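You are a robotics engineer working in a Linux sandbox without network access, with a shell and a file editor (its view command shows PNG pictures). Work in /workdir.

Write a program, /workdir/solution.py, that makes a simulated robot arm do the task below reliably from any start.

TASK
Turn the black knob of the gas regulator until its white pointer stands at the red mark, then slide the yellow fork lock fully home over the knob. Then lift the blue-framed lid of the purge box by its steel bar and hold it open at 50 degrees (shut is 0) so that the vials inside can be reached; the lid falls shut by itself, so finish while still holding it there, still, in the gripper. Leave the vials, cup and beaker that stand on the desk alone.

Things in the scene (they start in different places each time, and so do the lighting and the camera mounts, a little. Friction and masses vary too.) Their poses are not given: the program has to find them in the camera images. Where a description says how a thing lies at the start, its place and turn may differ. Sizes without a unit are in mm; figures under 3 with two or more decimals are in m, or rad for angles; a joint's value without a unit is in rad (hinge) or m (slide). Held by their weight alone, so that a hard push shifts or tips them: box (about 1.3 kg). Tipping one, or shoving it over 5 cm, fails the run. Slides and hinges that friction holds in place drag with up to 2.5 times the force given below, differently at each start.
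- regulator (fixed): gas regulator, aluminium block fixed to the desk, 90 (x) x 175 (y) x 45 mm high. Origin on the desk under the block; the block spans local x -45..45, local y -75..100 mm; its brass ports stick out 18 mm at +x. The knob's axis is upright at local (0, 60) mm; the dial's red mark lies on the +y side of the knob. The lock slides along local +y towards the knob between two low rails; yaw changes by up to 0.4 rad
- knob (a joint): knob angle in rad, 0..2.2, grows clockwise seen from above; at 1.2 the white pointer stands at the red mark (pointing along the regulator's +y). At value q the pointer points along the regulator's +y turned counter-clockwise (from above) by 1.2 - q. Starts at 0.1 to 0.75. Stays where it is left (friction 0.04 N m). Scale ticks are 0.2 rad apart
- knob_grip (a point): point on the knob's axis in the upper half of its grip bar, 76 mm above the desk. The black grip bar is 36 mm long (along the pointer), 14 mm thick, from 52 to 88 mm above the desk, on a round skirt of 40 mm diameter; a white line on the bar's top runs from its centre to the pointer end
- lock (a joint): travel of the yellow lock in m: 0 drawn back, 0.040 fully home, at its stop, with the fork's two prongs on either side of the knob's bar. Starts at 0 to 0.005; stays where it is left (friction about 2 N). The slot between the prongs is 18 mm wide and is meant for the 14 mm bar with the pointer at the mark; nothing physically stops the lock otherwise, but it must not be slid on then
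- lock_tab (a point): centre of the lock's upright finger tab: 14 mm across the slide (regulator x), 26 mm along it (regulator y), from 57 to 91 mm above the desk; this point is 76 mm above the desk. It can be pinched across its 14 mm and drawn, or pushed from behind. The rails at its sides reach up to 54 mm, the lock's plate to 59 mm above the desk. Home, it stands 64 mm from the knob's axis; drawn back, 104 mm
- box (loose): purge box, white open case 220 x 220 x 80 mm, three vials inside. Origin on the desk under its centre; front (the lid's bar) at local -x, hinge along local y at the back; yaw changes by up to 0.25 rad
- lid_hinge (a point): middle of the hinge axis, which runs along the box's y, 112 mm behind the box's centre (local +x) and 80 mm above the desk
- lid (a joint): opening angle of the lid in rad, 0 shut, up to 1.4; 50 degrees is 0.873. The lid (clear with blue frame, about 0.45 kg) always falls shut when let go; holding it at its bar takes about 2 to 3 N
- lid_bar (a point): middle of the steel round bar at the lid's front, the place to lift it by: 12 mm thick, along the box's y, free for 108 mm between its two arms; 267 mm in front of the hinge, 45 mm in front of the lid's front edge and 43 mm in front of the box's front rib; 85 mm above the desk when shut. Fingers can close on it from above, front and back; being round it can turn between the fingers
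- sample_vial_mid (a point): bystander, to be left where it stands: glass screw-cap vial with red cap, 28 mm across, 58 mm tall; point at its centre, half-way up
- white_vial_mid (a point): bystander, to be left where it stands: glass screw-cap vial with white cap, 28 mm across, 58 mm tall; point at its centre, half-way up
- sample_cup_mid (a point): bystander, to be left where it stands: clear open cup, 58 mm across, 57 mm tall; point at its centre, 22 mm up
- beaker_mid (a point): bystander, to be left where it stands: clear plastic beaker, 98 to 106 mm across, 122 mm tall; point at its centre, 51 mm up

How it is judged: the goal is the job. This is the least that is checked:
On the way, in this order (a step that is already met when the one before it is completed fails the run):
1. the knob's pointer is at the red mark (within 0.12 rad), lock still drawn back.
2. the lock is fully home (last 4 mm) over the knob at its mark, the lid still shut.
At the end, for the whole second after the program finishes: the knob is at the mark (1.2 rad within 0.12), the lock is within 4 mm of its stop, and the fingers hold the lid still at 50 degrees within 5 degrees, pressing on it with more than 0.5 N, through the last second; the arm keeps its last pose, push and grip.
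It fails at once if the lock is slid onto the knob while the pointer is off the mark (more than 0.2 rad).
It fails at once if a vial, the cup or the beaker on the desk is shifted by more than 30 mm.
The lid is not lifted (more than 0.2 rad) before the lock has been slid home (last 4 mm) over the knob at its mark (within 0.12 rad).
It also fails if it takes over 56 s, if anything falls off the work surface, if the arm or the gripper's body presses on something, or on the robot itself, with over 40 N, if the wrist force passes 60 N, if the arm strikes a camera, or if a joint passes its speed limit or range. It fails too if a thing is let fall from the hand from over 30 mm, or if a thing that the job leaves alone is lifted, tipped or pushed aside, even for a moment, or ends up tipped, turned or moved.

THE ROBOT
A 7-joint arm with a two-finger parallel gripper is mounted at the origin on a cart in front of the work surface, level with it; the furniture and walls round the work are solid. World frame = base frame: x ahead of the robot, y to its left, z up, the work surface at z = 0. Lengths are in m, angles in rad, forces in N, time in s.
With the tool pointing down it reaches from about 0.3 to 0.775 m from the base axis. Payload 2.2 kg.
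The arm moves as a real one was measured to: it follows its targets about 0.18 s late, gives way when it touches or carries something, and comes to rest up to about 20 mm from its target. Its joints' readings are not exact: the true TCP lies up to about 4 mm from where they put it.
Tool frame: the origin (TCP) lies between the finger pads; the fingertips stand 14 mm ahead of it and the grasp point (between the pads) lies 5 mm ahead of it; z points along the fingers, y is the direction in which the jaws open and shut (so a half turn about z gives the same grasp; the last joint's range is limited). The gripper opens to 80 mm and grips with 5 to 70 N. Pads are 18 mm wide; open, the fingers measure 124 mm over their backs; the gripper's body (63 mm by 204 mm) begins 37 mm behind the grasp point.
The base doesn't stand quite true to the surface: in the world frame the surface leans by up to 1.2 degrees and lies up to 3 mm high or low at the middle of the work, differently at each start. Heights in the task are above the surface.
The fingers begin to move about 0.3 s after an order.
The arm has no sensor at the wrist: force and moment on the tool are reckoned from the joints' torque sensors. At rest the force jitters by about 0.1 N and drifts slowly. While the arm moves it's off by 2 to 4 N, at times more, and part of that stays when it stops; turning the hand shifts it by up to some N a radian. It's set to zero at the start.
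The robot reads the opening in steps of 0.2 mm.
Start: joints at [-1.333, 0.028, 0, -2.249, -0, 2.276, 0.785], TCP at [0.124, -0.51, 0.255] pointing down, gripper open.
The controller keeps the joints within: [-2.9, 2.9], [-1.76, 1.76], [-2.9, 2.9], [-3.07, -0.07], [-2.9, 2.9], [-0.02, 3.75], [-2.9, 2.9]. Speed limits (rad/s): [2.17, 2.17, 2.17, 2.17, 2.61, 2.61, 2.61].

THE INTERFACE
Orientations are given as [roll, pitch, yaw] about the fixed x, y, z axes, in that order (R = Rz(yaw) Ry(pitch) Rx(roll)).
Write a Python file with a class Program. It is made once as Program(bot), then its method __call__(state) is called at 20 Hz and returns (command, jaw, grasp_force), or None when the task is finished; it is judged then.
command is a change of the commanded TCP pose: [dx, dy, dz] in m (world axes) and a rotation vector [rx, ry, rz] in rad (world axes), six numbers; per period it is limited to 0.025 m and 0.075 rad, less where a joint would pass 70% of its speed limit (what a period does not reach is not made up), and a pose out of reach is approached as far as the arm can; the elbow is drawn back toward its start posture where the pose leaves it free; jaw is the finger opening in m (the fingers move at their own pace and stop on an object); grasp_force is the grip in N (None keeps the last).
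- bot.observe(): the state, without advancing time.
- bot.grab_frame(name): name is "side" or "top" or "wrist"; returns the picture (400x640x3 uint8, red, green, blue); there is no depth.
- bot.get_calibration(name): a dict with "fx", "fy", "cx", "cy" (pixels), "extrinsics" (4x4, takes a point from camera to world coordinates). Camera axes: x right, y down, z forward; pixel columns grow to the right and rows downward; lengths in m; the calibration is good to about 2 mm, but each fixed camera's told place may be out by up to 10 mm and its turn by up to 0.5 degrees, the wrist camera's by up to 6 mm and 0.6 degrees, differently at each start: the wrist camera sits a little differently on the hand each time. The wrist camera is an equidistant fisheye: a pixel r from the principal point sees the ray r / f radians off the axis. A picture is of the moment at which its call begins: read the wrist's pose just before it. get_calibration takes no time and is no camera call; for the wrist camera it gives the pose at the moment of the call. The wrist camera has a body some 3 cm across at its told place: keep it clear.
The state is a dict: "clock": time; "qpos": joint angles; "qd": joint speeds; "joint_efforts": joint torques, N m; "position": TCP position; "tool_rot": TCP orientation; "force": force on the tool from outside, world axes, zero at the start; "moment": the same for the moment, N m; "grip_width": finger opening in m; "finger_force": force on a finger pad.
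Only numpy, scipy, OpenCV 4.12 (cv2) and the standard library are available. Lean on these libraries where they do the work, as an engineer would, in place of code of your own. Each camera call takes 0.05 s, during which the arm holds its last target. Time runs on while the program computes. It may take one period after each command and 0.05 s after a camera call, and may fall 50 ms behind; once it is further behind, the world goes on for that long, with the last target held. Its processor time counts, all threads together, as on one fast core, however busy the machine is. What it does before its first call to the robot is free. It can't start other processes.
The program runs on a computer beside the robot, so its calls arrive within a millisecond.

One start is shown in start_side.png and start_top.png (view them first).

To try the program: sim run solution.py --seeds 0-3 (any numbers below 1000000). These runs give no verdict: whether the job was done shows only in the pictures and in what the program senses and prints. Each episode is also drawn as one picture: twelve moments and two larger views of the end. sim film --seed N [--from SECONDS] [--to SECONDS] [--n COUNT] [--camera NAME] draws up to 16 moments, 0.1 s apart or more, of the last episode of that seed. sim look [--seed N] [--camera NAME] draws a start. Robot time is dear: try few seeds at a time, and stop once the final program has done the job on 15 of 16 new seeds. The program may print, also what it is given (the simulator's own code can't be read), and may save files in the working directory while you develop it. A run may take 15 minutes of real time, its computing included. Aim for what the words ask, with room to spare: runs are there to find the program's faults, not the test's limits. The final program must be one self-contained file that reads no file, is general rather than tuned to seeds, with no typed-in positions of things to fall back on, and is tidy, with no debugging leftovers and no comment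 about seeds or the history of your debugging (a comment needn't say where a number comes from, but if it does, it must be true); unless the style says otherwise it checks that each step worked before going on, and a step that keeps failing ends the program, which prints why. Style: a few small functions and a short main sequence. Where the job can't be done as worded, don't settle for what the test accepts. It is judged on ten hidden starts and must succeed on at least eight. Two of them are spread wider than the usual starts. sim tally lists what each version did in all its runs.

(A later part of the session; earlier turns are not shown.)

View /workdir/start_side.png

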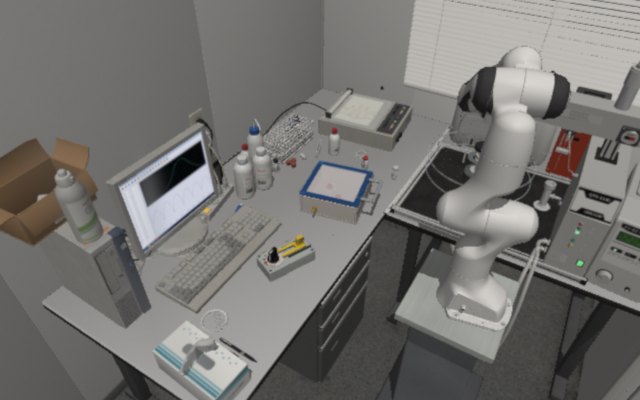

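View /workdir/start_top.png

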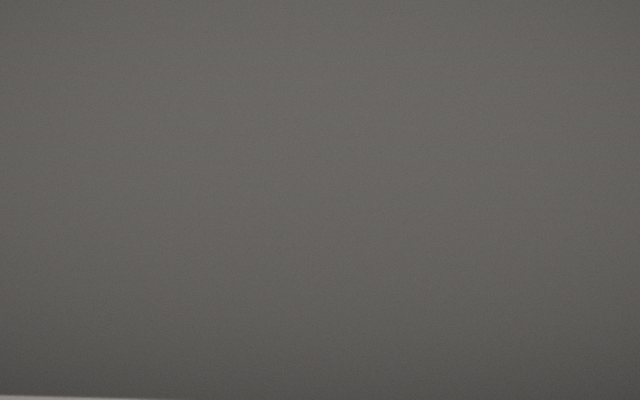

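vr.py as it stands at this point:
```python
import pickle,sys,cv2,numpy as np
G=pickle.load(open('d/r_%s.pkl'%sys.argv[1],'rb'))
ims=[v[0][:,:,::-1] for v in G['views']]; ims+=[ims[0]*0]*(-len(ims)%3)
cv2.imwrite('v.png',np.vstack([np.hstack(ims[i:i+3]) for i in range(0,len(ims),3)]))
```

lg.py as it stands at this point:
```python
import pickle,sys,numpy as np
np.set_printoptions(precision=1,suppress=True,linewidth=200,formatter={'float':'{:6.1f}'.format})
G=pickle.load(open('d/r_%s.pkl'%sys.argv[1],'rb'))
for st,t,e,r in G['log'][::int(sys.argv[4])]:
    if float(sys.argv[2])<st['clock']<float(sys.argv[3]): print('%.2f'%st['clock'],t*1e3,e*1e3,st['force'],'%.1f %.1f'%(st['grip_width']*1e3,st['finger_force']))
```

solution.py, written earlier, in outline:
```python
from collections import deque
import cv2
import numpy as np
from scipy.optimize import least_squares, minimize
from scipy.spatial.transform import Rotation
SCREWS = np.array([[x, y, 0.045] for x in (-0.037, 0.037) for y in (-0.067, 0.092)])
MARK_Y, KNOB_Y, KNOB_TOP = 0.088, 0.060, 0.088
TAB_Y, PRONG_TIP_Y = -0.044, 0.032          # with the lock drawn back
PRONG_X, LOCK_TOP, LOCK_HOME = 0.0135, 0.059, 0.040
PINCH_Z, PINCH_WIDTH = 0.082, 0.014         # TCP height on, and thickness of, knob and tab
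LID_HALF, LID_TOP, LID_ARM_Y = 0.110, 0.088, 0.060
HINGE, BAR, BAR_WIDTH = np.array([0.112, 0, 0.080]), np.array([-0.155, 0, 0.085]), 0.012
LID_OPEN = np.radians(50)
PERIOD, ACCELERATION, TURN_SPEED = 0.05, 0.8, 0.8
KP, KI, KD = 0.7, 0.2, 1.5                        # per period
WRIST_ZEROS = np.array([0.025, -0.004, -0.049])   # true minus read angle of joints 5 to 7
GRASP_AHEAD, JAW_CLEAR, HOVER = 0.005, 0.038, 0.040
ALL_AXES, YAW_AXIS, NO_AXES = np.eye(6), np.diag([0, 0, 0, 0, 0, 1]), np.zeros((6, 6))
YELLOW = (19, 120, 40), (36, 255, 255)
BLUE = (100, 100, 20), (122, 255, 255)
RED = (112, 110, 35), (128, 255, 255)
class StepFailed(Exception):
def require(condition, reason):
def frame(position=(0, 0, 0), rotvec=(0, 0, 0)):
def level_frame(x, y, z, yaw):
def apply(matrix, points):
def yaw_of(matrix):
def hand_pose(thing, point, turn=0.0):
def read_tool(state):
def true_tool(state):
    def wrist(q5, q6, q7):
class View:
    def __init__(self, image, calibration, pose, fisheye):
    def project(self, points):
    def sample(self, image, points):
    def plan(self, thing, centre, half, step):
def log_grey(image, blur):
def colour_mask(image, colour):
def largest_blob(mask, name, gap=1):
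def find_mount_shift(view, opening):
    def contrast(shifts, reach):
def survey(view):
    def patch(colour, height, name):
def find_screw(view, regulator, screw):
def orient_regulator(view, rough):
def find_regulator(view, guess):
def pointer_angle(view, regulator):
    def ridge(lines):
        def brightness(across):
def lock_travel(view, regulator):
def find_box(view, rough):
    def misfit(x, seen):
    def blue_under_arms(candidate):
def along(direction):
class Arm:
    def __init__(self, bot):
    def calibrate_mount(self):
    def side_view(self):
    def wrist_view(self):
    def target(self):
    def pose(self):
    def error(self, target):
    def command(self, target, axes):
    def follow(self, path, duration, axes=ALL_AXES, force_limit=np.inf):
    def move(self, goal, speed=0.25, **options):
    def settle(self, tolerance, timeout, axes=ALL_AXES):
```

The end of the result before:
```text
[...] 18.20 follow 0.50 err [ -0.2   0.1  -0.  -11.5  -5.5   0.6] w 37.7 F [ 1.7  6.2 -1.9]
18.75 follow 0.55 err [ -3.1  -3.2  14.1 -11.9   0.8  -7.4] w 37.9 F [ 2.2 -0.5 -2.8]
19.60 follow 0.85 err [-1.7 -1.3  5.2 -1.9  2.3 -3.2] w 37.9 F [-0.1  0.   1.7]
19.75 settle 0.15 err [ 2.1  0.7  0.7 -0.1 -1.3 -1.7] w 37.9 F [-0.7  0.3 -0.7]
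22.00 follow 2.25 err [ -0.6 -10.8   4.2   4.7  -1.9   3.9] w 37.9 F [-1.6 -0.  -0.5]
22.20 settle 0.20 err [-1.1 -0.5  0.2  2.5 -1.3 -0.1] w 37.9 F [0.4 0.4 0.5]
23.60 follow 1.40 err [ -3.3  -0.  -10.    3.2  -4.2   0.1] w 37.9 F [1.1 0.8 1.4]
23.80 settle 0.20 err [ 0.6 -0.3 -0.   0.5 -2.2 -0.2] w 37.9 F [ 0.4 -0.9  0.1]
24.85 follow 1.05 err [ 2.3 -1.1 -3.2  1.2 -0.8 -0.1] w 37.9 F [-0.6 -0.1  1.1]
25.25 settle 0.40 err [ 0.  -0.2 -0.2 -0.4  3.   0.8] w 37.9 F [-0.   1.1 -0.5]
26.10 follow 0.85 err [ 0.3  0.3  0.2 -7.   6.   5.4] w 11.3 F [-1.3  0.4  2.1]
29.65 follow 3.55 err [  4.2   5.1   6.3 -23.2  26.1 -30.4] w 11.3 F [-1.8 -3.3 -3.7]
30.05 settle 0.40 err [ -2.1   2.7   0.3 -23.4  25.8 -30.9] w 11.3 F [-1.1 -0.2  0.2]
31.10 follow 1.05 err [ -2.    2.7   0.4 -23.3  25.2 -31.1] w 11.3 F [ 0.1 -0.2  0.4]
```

```bash
cd /workdir; python3 vr.py -0.0954; python3 lg.py -0.0954 24 32 3
```

View /workdir/pics/film_16_1.png

View /workdir/v.png

```text
24.10 [ 430.9 -230.3  112.9  811.1] [   0.5    0.5    0.3   -1.0    0.4    3.9] [  -2.6    1.4    2.6] 37.9 0.0
24.25 [ 430.9 -230.3  105.1  811.1] [  -0.3   -0.0    0.5   -0.9    3.3    2.8] [  -2.0    1.6    3.0] 37.9 0.0
24.40 [ 430.9 -230.3   96.6  811.1] [   0.2   -0.3    3.2    0.6    2.3    1.9] [  -1.8    0.8    2.3] 37.9 0.0
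24.55 [ 430.9 -230.3   88.8  811.1] [   1.4   -0.2    7.3    2.1   -1.0    2.3] [  -1.2    1.2    2.2] 37.9 0.0
24.70 [ 430.9 -230.3   83.0  811.1] [   2.0   -1.0    7.8    1.7   -1.6    3.8] [  -1.3    0.3    1.9] 37.9 0.0
24.85 [ 430.9 -230.3   80.8  811.1] [   2.3   -1.5    5.5    1.7   -1.0    3.8] [  -1.9    0.3    2.4] 37.9 0.0
25.00 [ 430.9 -230.3   80.8  811.1] [   2.5   -1.2    3.1    0.9   -1.1    4.8] [  -1.3    0.3    2.2] 37.9 0.0
25.15 [ 430.9 -230.3   80.8  811.1] [   0.9   -0.7    0.8   -0.2   -0.2    5.0] [  -1.6    0.7    1.1] 37.9 0.0
25.30 [ 430.9 -230.3   80.8  811.1] [  -0.2   -0.5    0.0   -0.7    2.1    5.0] [  -1.9    1.0    0.0] 37.9 0.0
25.45 [ 430.9 -230.3   80.8  811.1] [  -0.2   -0.5    0.1   -1.9    2.7    5.6] [  -2.1    1.0    0.0] 37.9 0.0
25.60 [ 430.9 -230.3   80.8  811.1] [  -0.3   -0.6    0.2   -3.1    3.2    6.1] [  -2.1    0.7    0.4] 35.9 0.0
25.75 [ 430.9 -230.3   80.8  811.1] [  -0.3   -0.8    0.2   -4.3    3.6    6.4] [  -2.2    0.7    0.3] 22.2 0.0
25.90 [ 430.9 -230.3   80.8  811.1] [  -0.4   -1.2    0.4   -5.6    3.8    6.2] [  -3.3    0.9    1.3] 11.3 20.0
26.05 [ 430.9 -230.3   80.8  811.1] [  -0.4   -1.2    0.5   -6.5    4.2    6.8] [  -3.2    1.4    3.1] 11.3 20.0
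26.20 [ 430.9 -230.4   82.0  811.1] [  -0.4   -1.2    0.5   -7.4    4.6    7.3] [  -3.9    1.4    4.5] 11.3 20.0
26.35 [ 430.8 -230.5   85.5  811.1] [  -0.4   -1.2    0.5   -8.2    5.1    7.7] [  -4.9    1.9    5.5] 11.3 20.0
26.50 [ 430.9 -230.8   91.1  811.1] [  -0.4   -1.2    1.0   -8.8    5.5    8.1] [  -4.5    1.6    2.9] 11.3 20.0
26.65 [ 431.1 -231.3   98.5  811.1] [  -0.5   -1.3    3.7   -9.3    6.0    8.5] [  -4.0    1.0   -0.8] 11.3 20.0
26.80 [ 431.5 -232.1  107.6  811.1] [  -0.7   -1.5    7.9   -9.4    6.7    7.8] [  -3.9    1.2   -2.4] 11.3 20.0
26.95 [ 432.3 -233.3  118.0  811.1] [  -0.9   -1.7   10.1  -11.4    5.3    6.1] [  -3.9    1.7   -3.6] 11.3 20.0
27.10 [ 433.6 -234.9  129.6  811.1] [  -1.2   -1.9    9.6  -14.9    3.5    4.7] [  -4.4    2.0   -4.6] 11.3 20.0
27.25 [ 435.3 -237.1  142.0  811.1] [  -1.8   -1.9    8.1  -17.3    3.8    3.3] [  -4.2    2.5   -4.7] 11.3 20.0
27.40 [ 437.7 -239.9  155.1  811.1] [  -2.4   -1.8    6.8  -19.3    4.9    2.3] [  -4.6    2.7   -3.8] 11.3 20.0
27.55 [ 440.7 -243.3  168.6  811.1] [  -3.1   -1.7    6.0  -21.2    6.1    1.8] [  -4.5    2.2   -3.6] 11.3 20.0
27.70 [ 444.3 -247.3  182.1  811.1] [  -3.8   -1.5    5.4  -22.8    7.2    1.8] [  -3.9    4.1   -3.4] 11.3 20.0
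27.85 [ 448.4 -251.9  195.5  811.1] [  -4.6   -1.4    5.0  -24.2    8.5    2.2] [  -4.5    3.4   -3.3] 11.3 20.0
28.00 [ 453.2 -256.9  208.5  811.1] [  -5.3   -1.2    4.7  -25.2    9.8    3.2] [  -3.4    4.2   -3.6] 11.3 20.0
28.15 [ 458.3 -262.3  220.9  811.1] [  -5.9   -1.1    4.5  -26.0   11.1    4.5] [  -2.6    5.3   -2.9] 11.3 20.0
28.30 [ 463.7 -267.9  232.5  811.1] [  -6.5   -1.1    4.6  -26.6   12.2    6.2] [  -4.2    3.7   -3.1] 11.3 20.0
28.45 [ 469.3 -273.7  243.2  811.1] [  -7.1   -1.2    4.8  -26.9   13.3    8.2] [  -3.5    3.6   -3.0] 11.3 20.0
28.60 [ 474.9 -279.4  252.7  811.1] [  -7.4   -1.3    5.0  -26.9   14.4   10.3] [  -3.3    3.5   -3.1] 11.3 20.0
28.75 [ 480.3 -284.9  261.1  811.1] [  -7.4   -1.5    4.3  -25.1   18.2   12.8] [  -0.5    1.7   -4.1] 11.3 20.0
28.90 [ 485.3 -289.9  268.3  811.1] [  -7.6   -1.4    3.4  -21.2   25.2   15.4] [  -0.8    2.8   -3.1] 11.3 20.0
29.05 [ 489.6 -294.3  274.2  811.1] [  -7.0   -2.1    3.9  -20.8   26.1   17.3] [  -2.7    3.2   -2.8] 11.3 20.0
29.20 [ 493.2 -297.9  278.7  811.1] [  -6.1   -3.0    4.7  -21.8   24.9   17.5] [  -2.1    1.3   -3.2] 11.3 20.0
29.35 [ 495.9 -300.6  281.9  811.1] [  -5.3   -3.9    5.4  -22.4   24.3   17.3] [  -4.3    3.1   -2.7] 11.3 20.0
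29.50 [ 497.4 -302.1  283.7  811.1] [  -4.5   -4.8    6.1  -22.9   23.9   17.1] [  -4.2    1.8   -2.0] 11.3 20.0
29.65 [ 497.7 -302.4  284.0  811.1] [  -3.7   -5.6    6.9  -23.4   23.6   17.0] [  -4.7    2.5   -1.8] 11.3 20.0
29.80 [ 497.7 -302.4  284.0  811.1] [  -3.3   -5.9    7.0  -23.8   23.0   16.7] [  -5.8    2.8   -1.9] 11.3 20.0
29.95 [ 497.7 -302.4  284.0  811.1] [  -6.0   -3.3    3.5  -23.7   23.5   16.5] [  -5.2    2.2   -1.2] 11.3 20.0
30.10 [ 497.7 -302.4  284.0  811.1] [  -6.7   -2.6    2.6  -23.8   23.5   16.5] [  -6.1    2.1   -1.2] 11.3 20.0
30.25 [ 497.7 -302.4  284.0  811.1] [  -6.7   -2.7    2.7  -23.9   23.2   16.3] [  -5.8    2.2   -1.2] 11.3 20.0
30.40 [ 497.7 -302.4  284.0  811.1] [  -6.7   -2.7    2.7  -24.0   23.2   16.1] [  -5.8    2.2   -1.1] 11.3 20.0
30.55 [ 497.7 -302.4  284.0  811.1] [  -6.7   -2.7    2.7  -24.1   23.2   16.0] [  -5.9    2.2   -1.1] 11.3 20.0
30.70 [ 497.7 -302.4  284.0  811.1] [  -6.7   -2.7    2.7  -24.1   23.2   15.8] [  -5.9    2.2   -1.1] 11.3 20.0
30.85 [ 497.7 -302.4  284.0  811.1] [  -6.6   -2.7    2.7  -24.2   23.2   15.7] [  -5.9    2.2   -1.1] 11.3 20.0
31.00 [ 497.7 -302.4  284.0  811.1] [  -6.6   -2.7    2.7  -24.2   23.2   15.5] [  -5.8    2.2   -1.1] 11.3 20.0
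```

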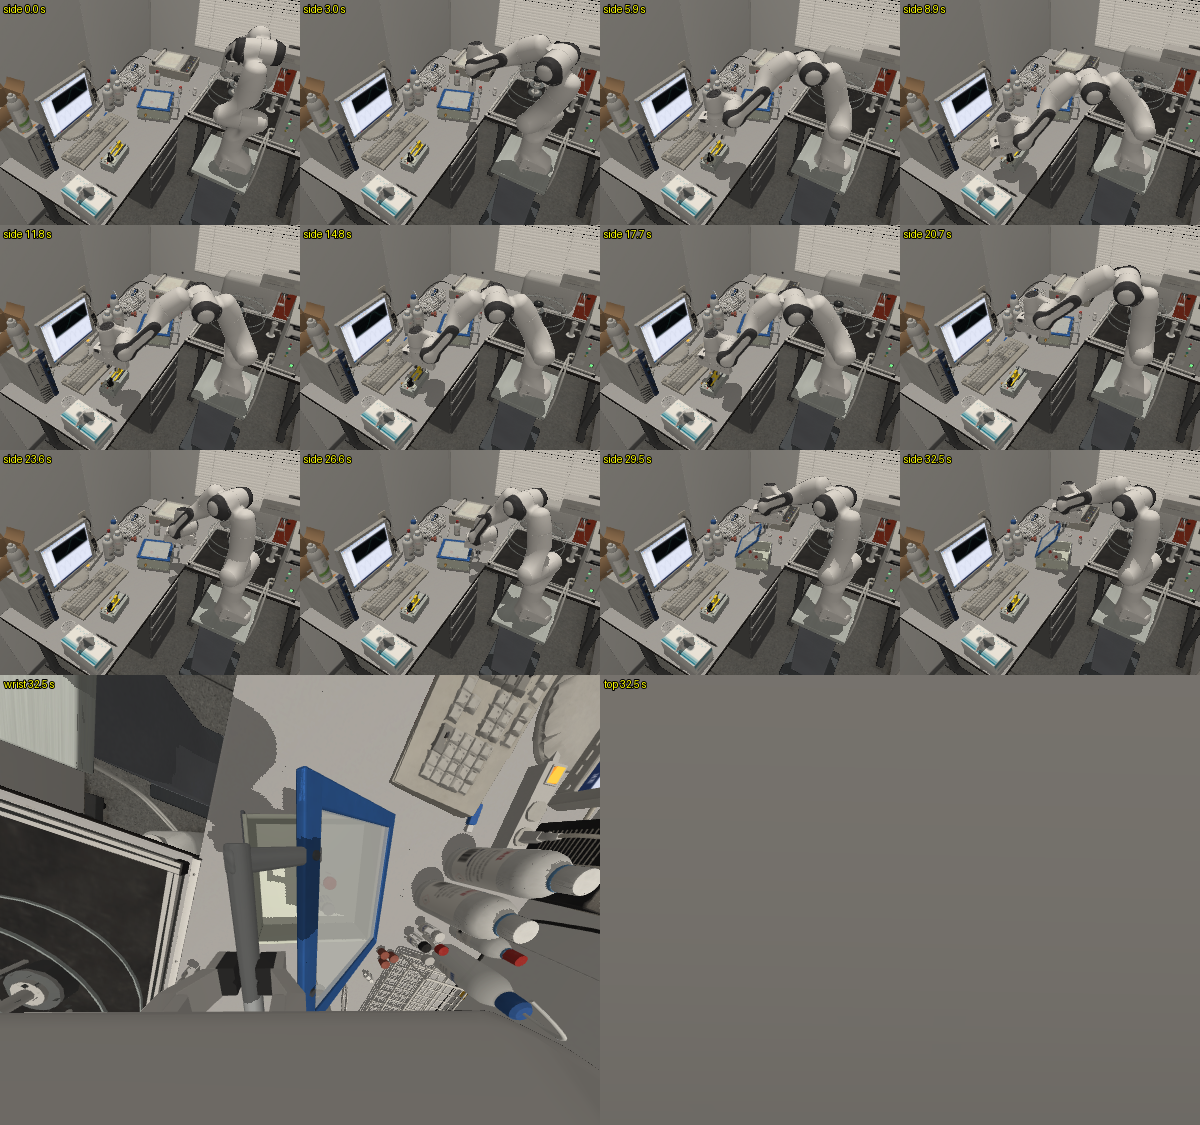

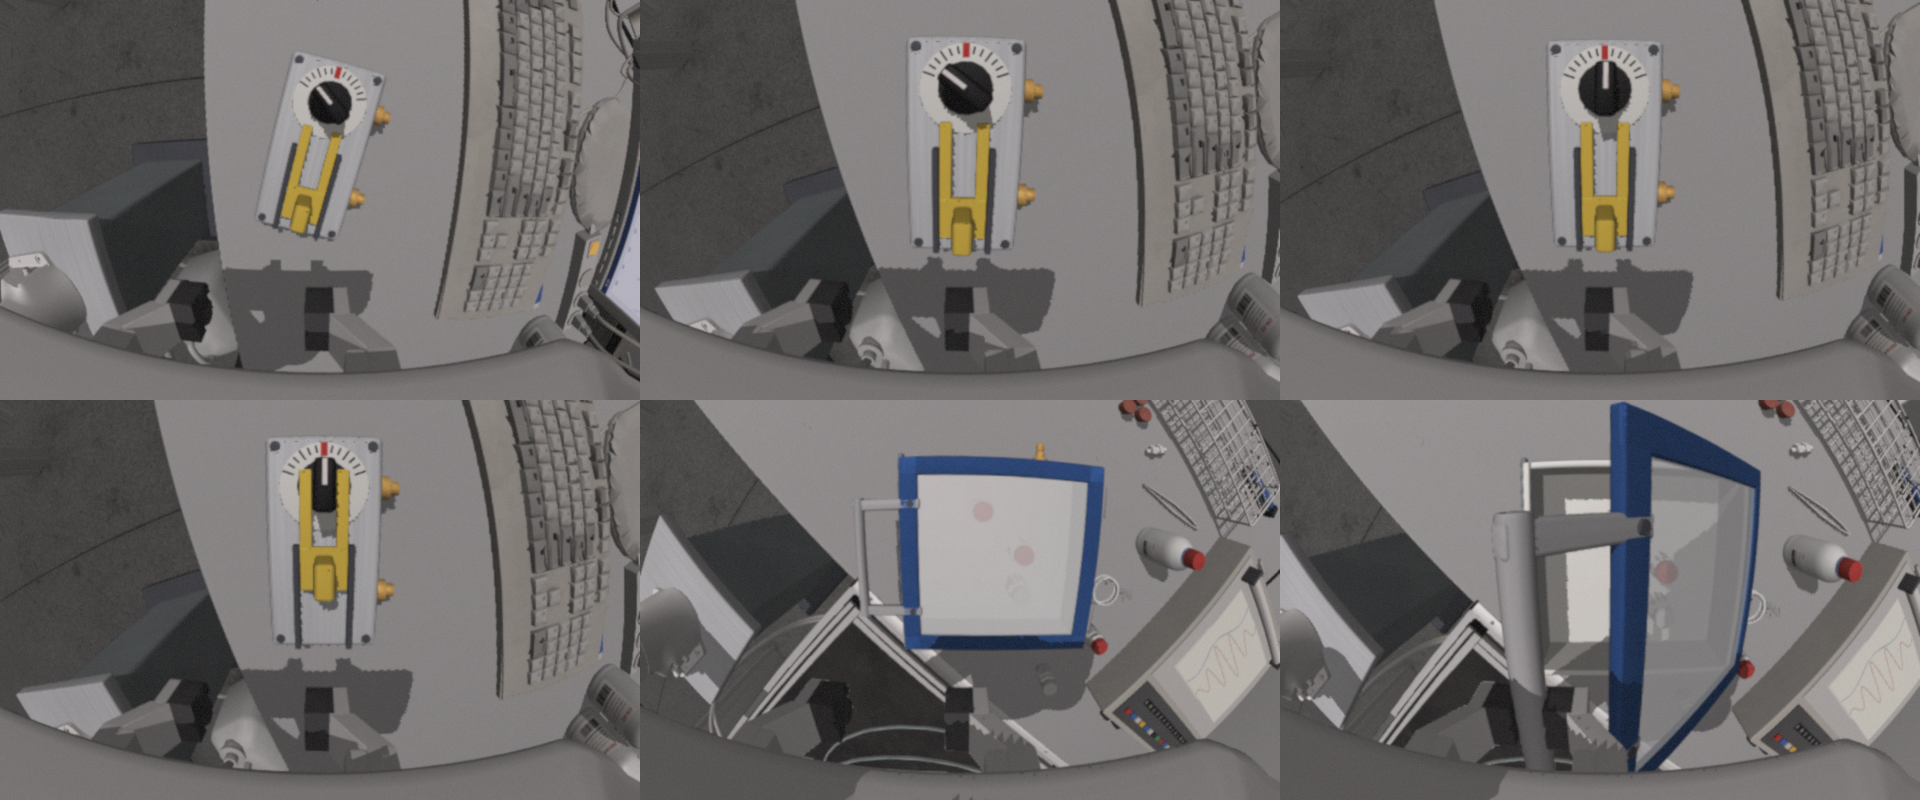

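```bash
cd /workdir; cat > chk.py <<'E'
import pickle,sys,cv2,numpy as np
from solution import *
from scipy.ndimage import distance_transform_edt as edt, map_coordinates as mc
np.set_printoptions(precision=1,suppress=True,linewidth=200)
def mk(v): return View(v[0],dict(fx=v[2][0],fy=v[2][1],cx=v[3][0],cy=v[3][1]),v[1],True)
def lidf(B,a): return B@frame(HINGE)@frame(rotvec=(0,a,0))@frame(-HINGE)
def sq(h,z,n=25):
    u=np.linspace(-h,h,n); o=np.ones(n)*h
    return np.vstack([np.c_[u,o,0*o+z],np.c_[u,-o,0*o+z],np.c_[o,u,0*o+z],np.c_[-o,u,0*o+z]])
def draw(im,v,P,col):
    for p in v.project(P): cv2.circle(im,tuple((p*2+.5).round().astype(int)),1,col,-1)
def barsil(v,M,dz=0):
    eye=apply(np.linalg.inv(M),v.pose[:3,3]); d=(BAR+[0,0,dz]-eye)*[1,0,1]; n=np.array([d[2],0,-d[0]])/np.linalg.norm(d)
    return apply(M,np.vstack([BAR+[0,y,dz]+s*.006*n for y in np.linspace(-.05,.05,21) for s in(-1,1)]))
if __name__=='__main__':
  rows=[]
  for k in sys.argv[1:]:
    G=pickle.load(open('d/r_%s.pkl'%k,'rb')); B=G['find_box']; r=[]
    for v,a in ((mk(G['views'][-2]),0),(mk(G['views'][-1]),LID_OPEN)):
        im=cv2.resize((255*(v.image[:,:,::-1]/255.)**.7).astype('u1'),None,fx=2,fy=2,interpolation=cv2.INTER_CUBIC); M=lidf(B,a)
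        draw(im,v,apply(M,sq(.11,.088)),(0,0,255)); draw(im,v,barsil(v,M),(0,255,0))
        if a: draw(im,v,apply(B,sq(.11,.078)),(0,255,255))
        r.append(im[:,250:1150])
    rows.append(np.hstack(r))
  cv2.imwrite('v.png',np.vstack(rows))
E
python3 chk.py -0.0784 -0.0954
```

View /workdir/v.png

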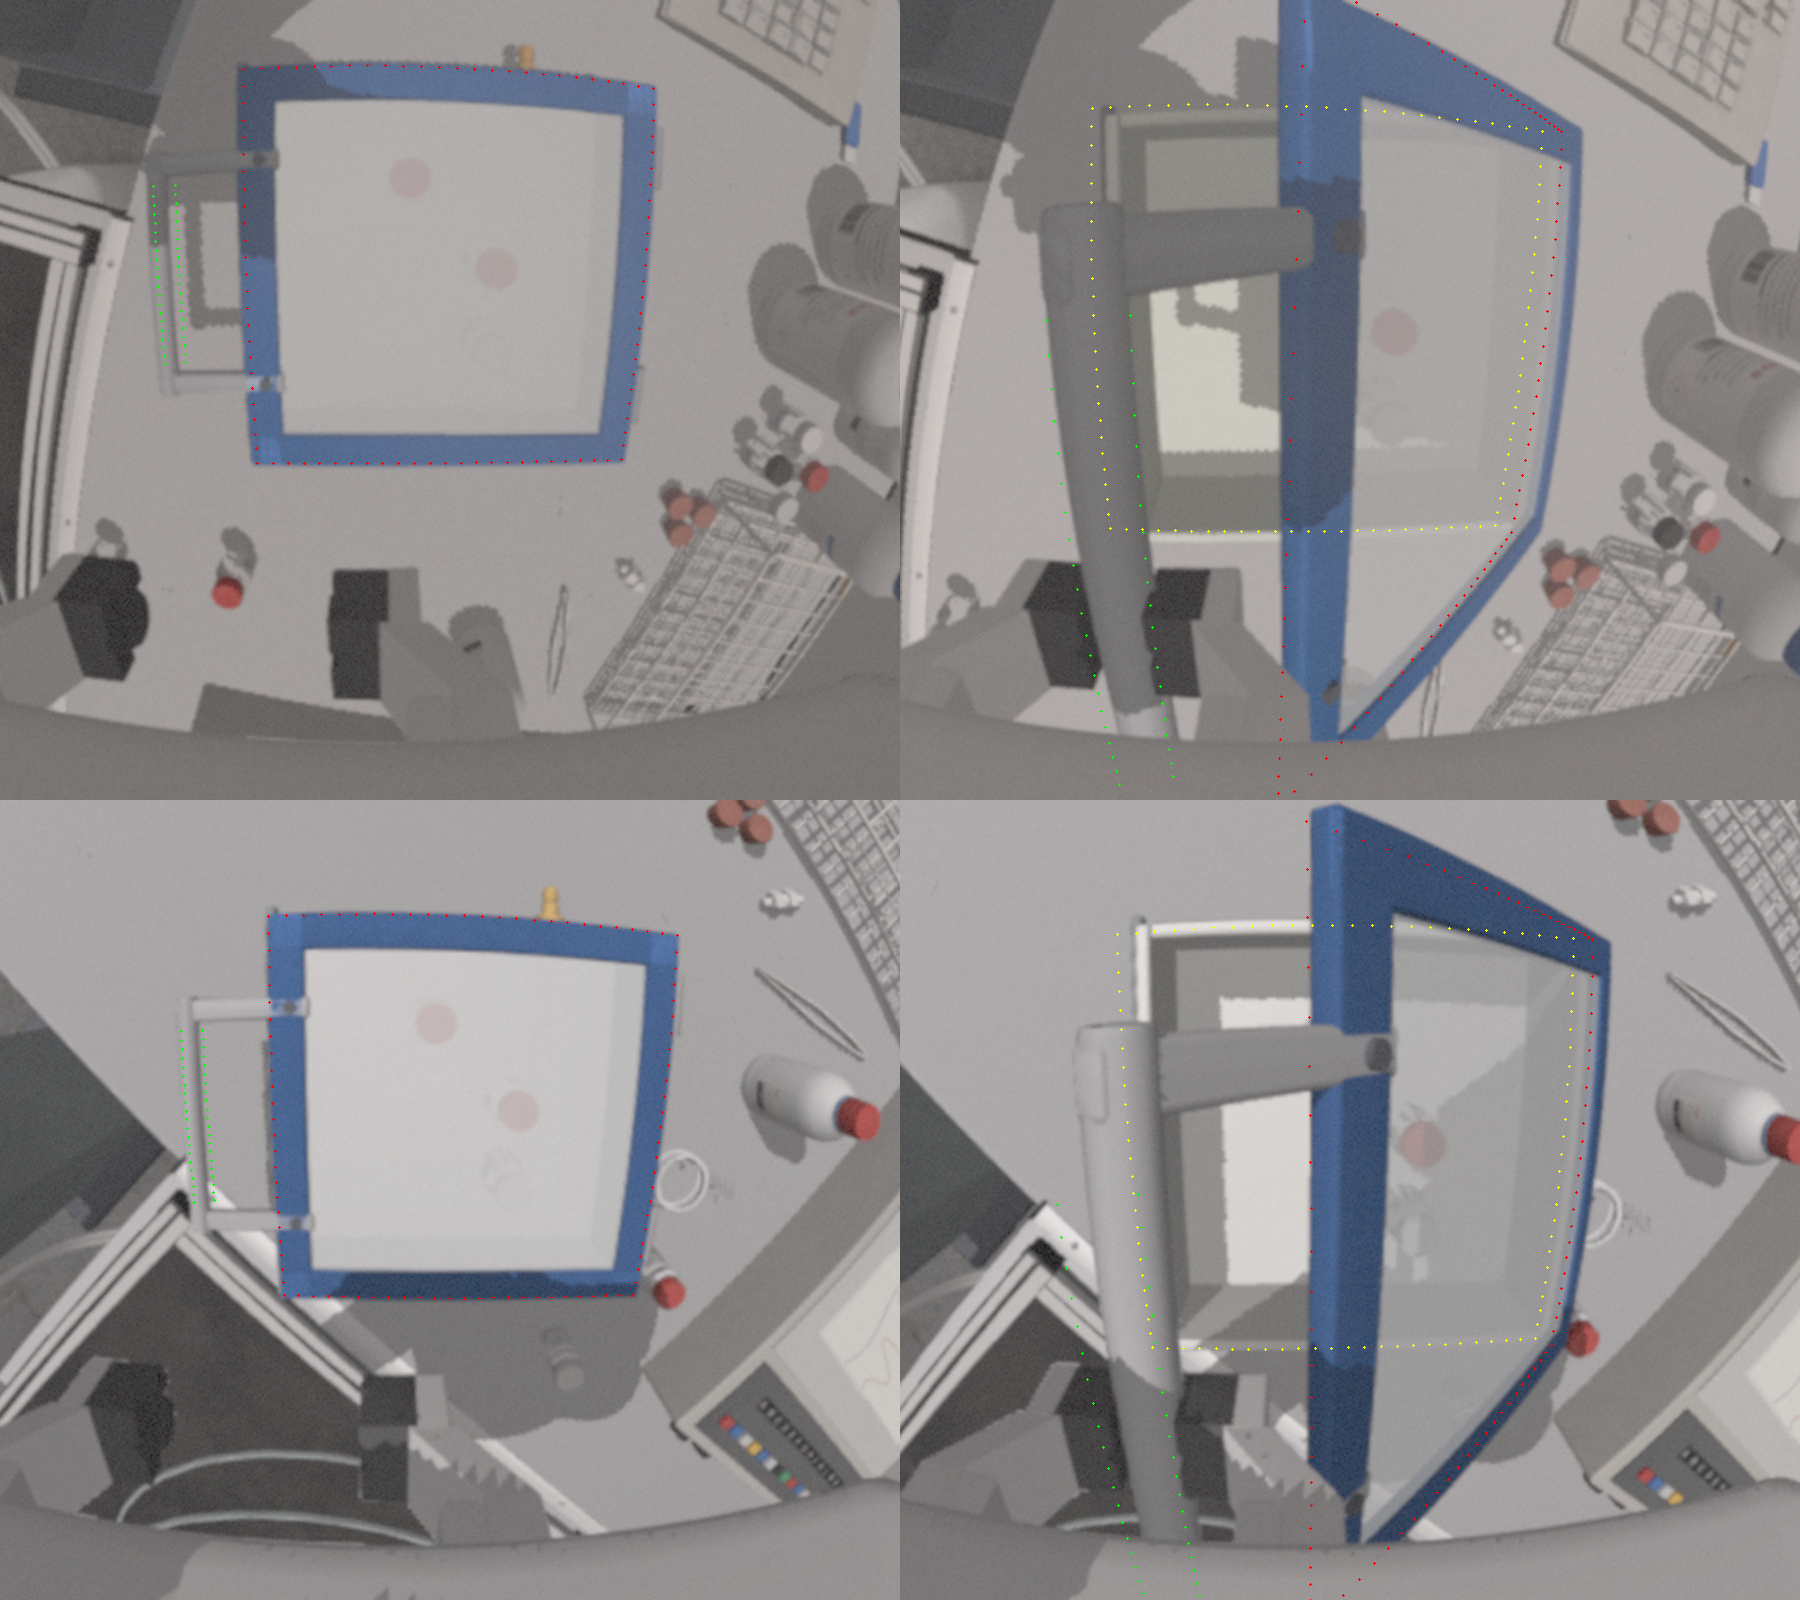

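```bash
cd /workdir; cat > chk2.py <<'E'
from chk import *
rows=[]
for k in sys.argv[1:]:
    G=pickle.load(open('d/r_%s.pkl'%k,'rb')); B=G['find_box']; r=[]
    for z in (.0,.075):
        a,b=[mk(v).plan(B,(0.06,0,z),(.24,.19),.0005)[0].mean(2) for v in G['views'][-2:]]
        r.append((255*(np.dstack([a,a,b])/200.).clip(0,1)**.7).astype('u1')[::-1])
    rows.append(np.hstack(r))
cv2.imwrite('v.png',np.vstack(rows))
rows=[]
for k in sys.argv[1:]:
    G=pickle.load(open('d/r_%s.pkl'%k,'rb')); a=G['side0'][0];b=G['side1']; c=G['side0'][1]
    u,v=View(a,c,c['extrinsics'],False).project(apply(G['find_box'],[0,0,.04])).astype(int)
    a,b=[cv2.resize(i[v-50:v+50,u-55:u+55],None,fx=5,fy=5,interpolation=cv2.INTER_CUBIC) for i in(a,b)]
    rows.append(np.hstack([a[:,:,::-1],b[:,:,::-1],np.dstack([a.mean(2),a.mean(2),b.mean(2)]).astype('u1')]))
cv2.imwrite('v2.png',np.vstack(rows))
E
python3 chk2.py -0.0784 -0.0954
```

View /workdir/v.png

View /workdir/v2.png

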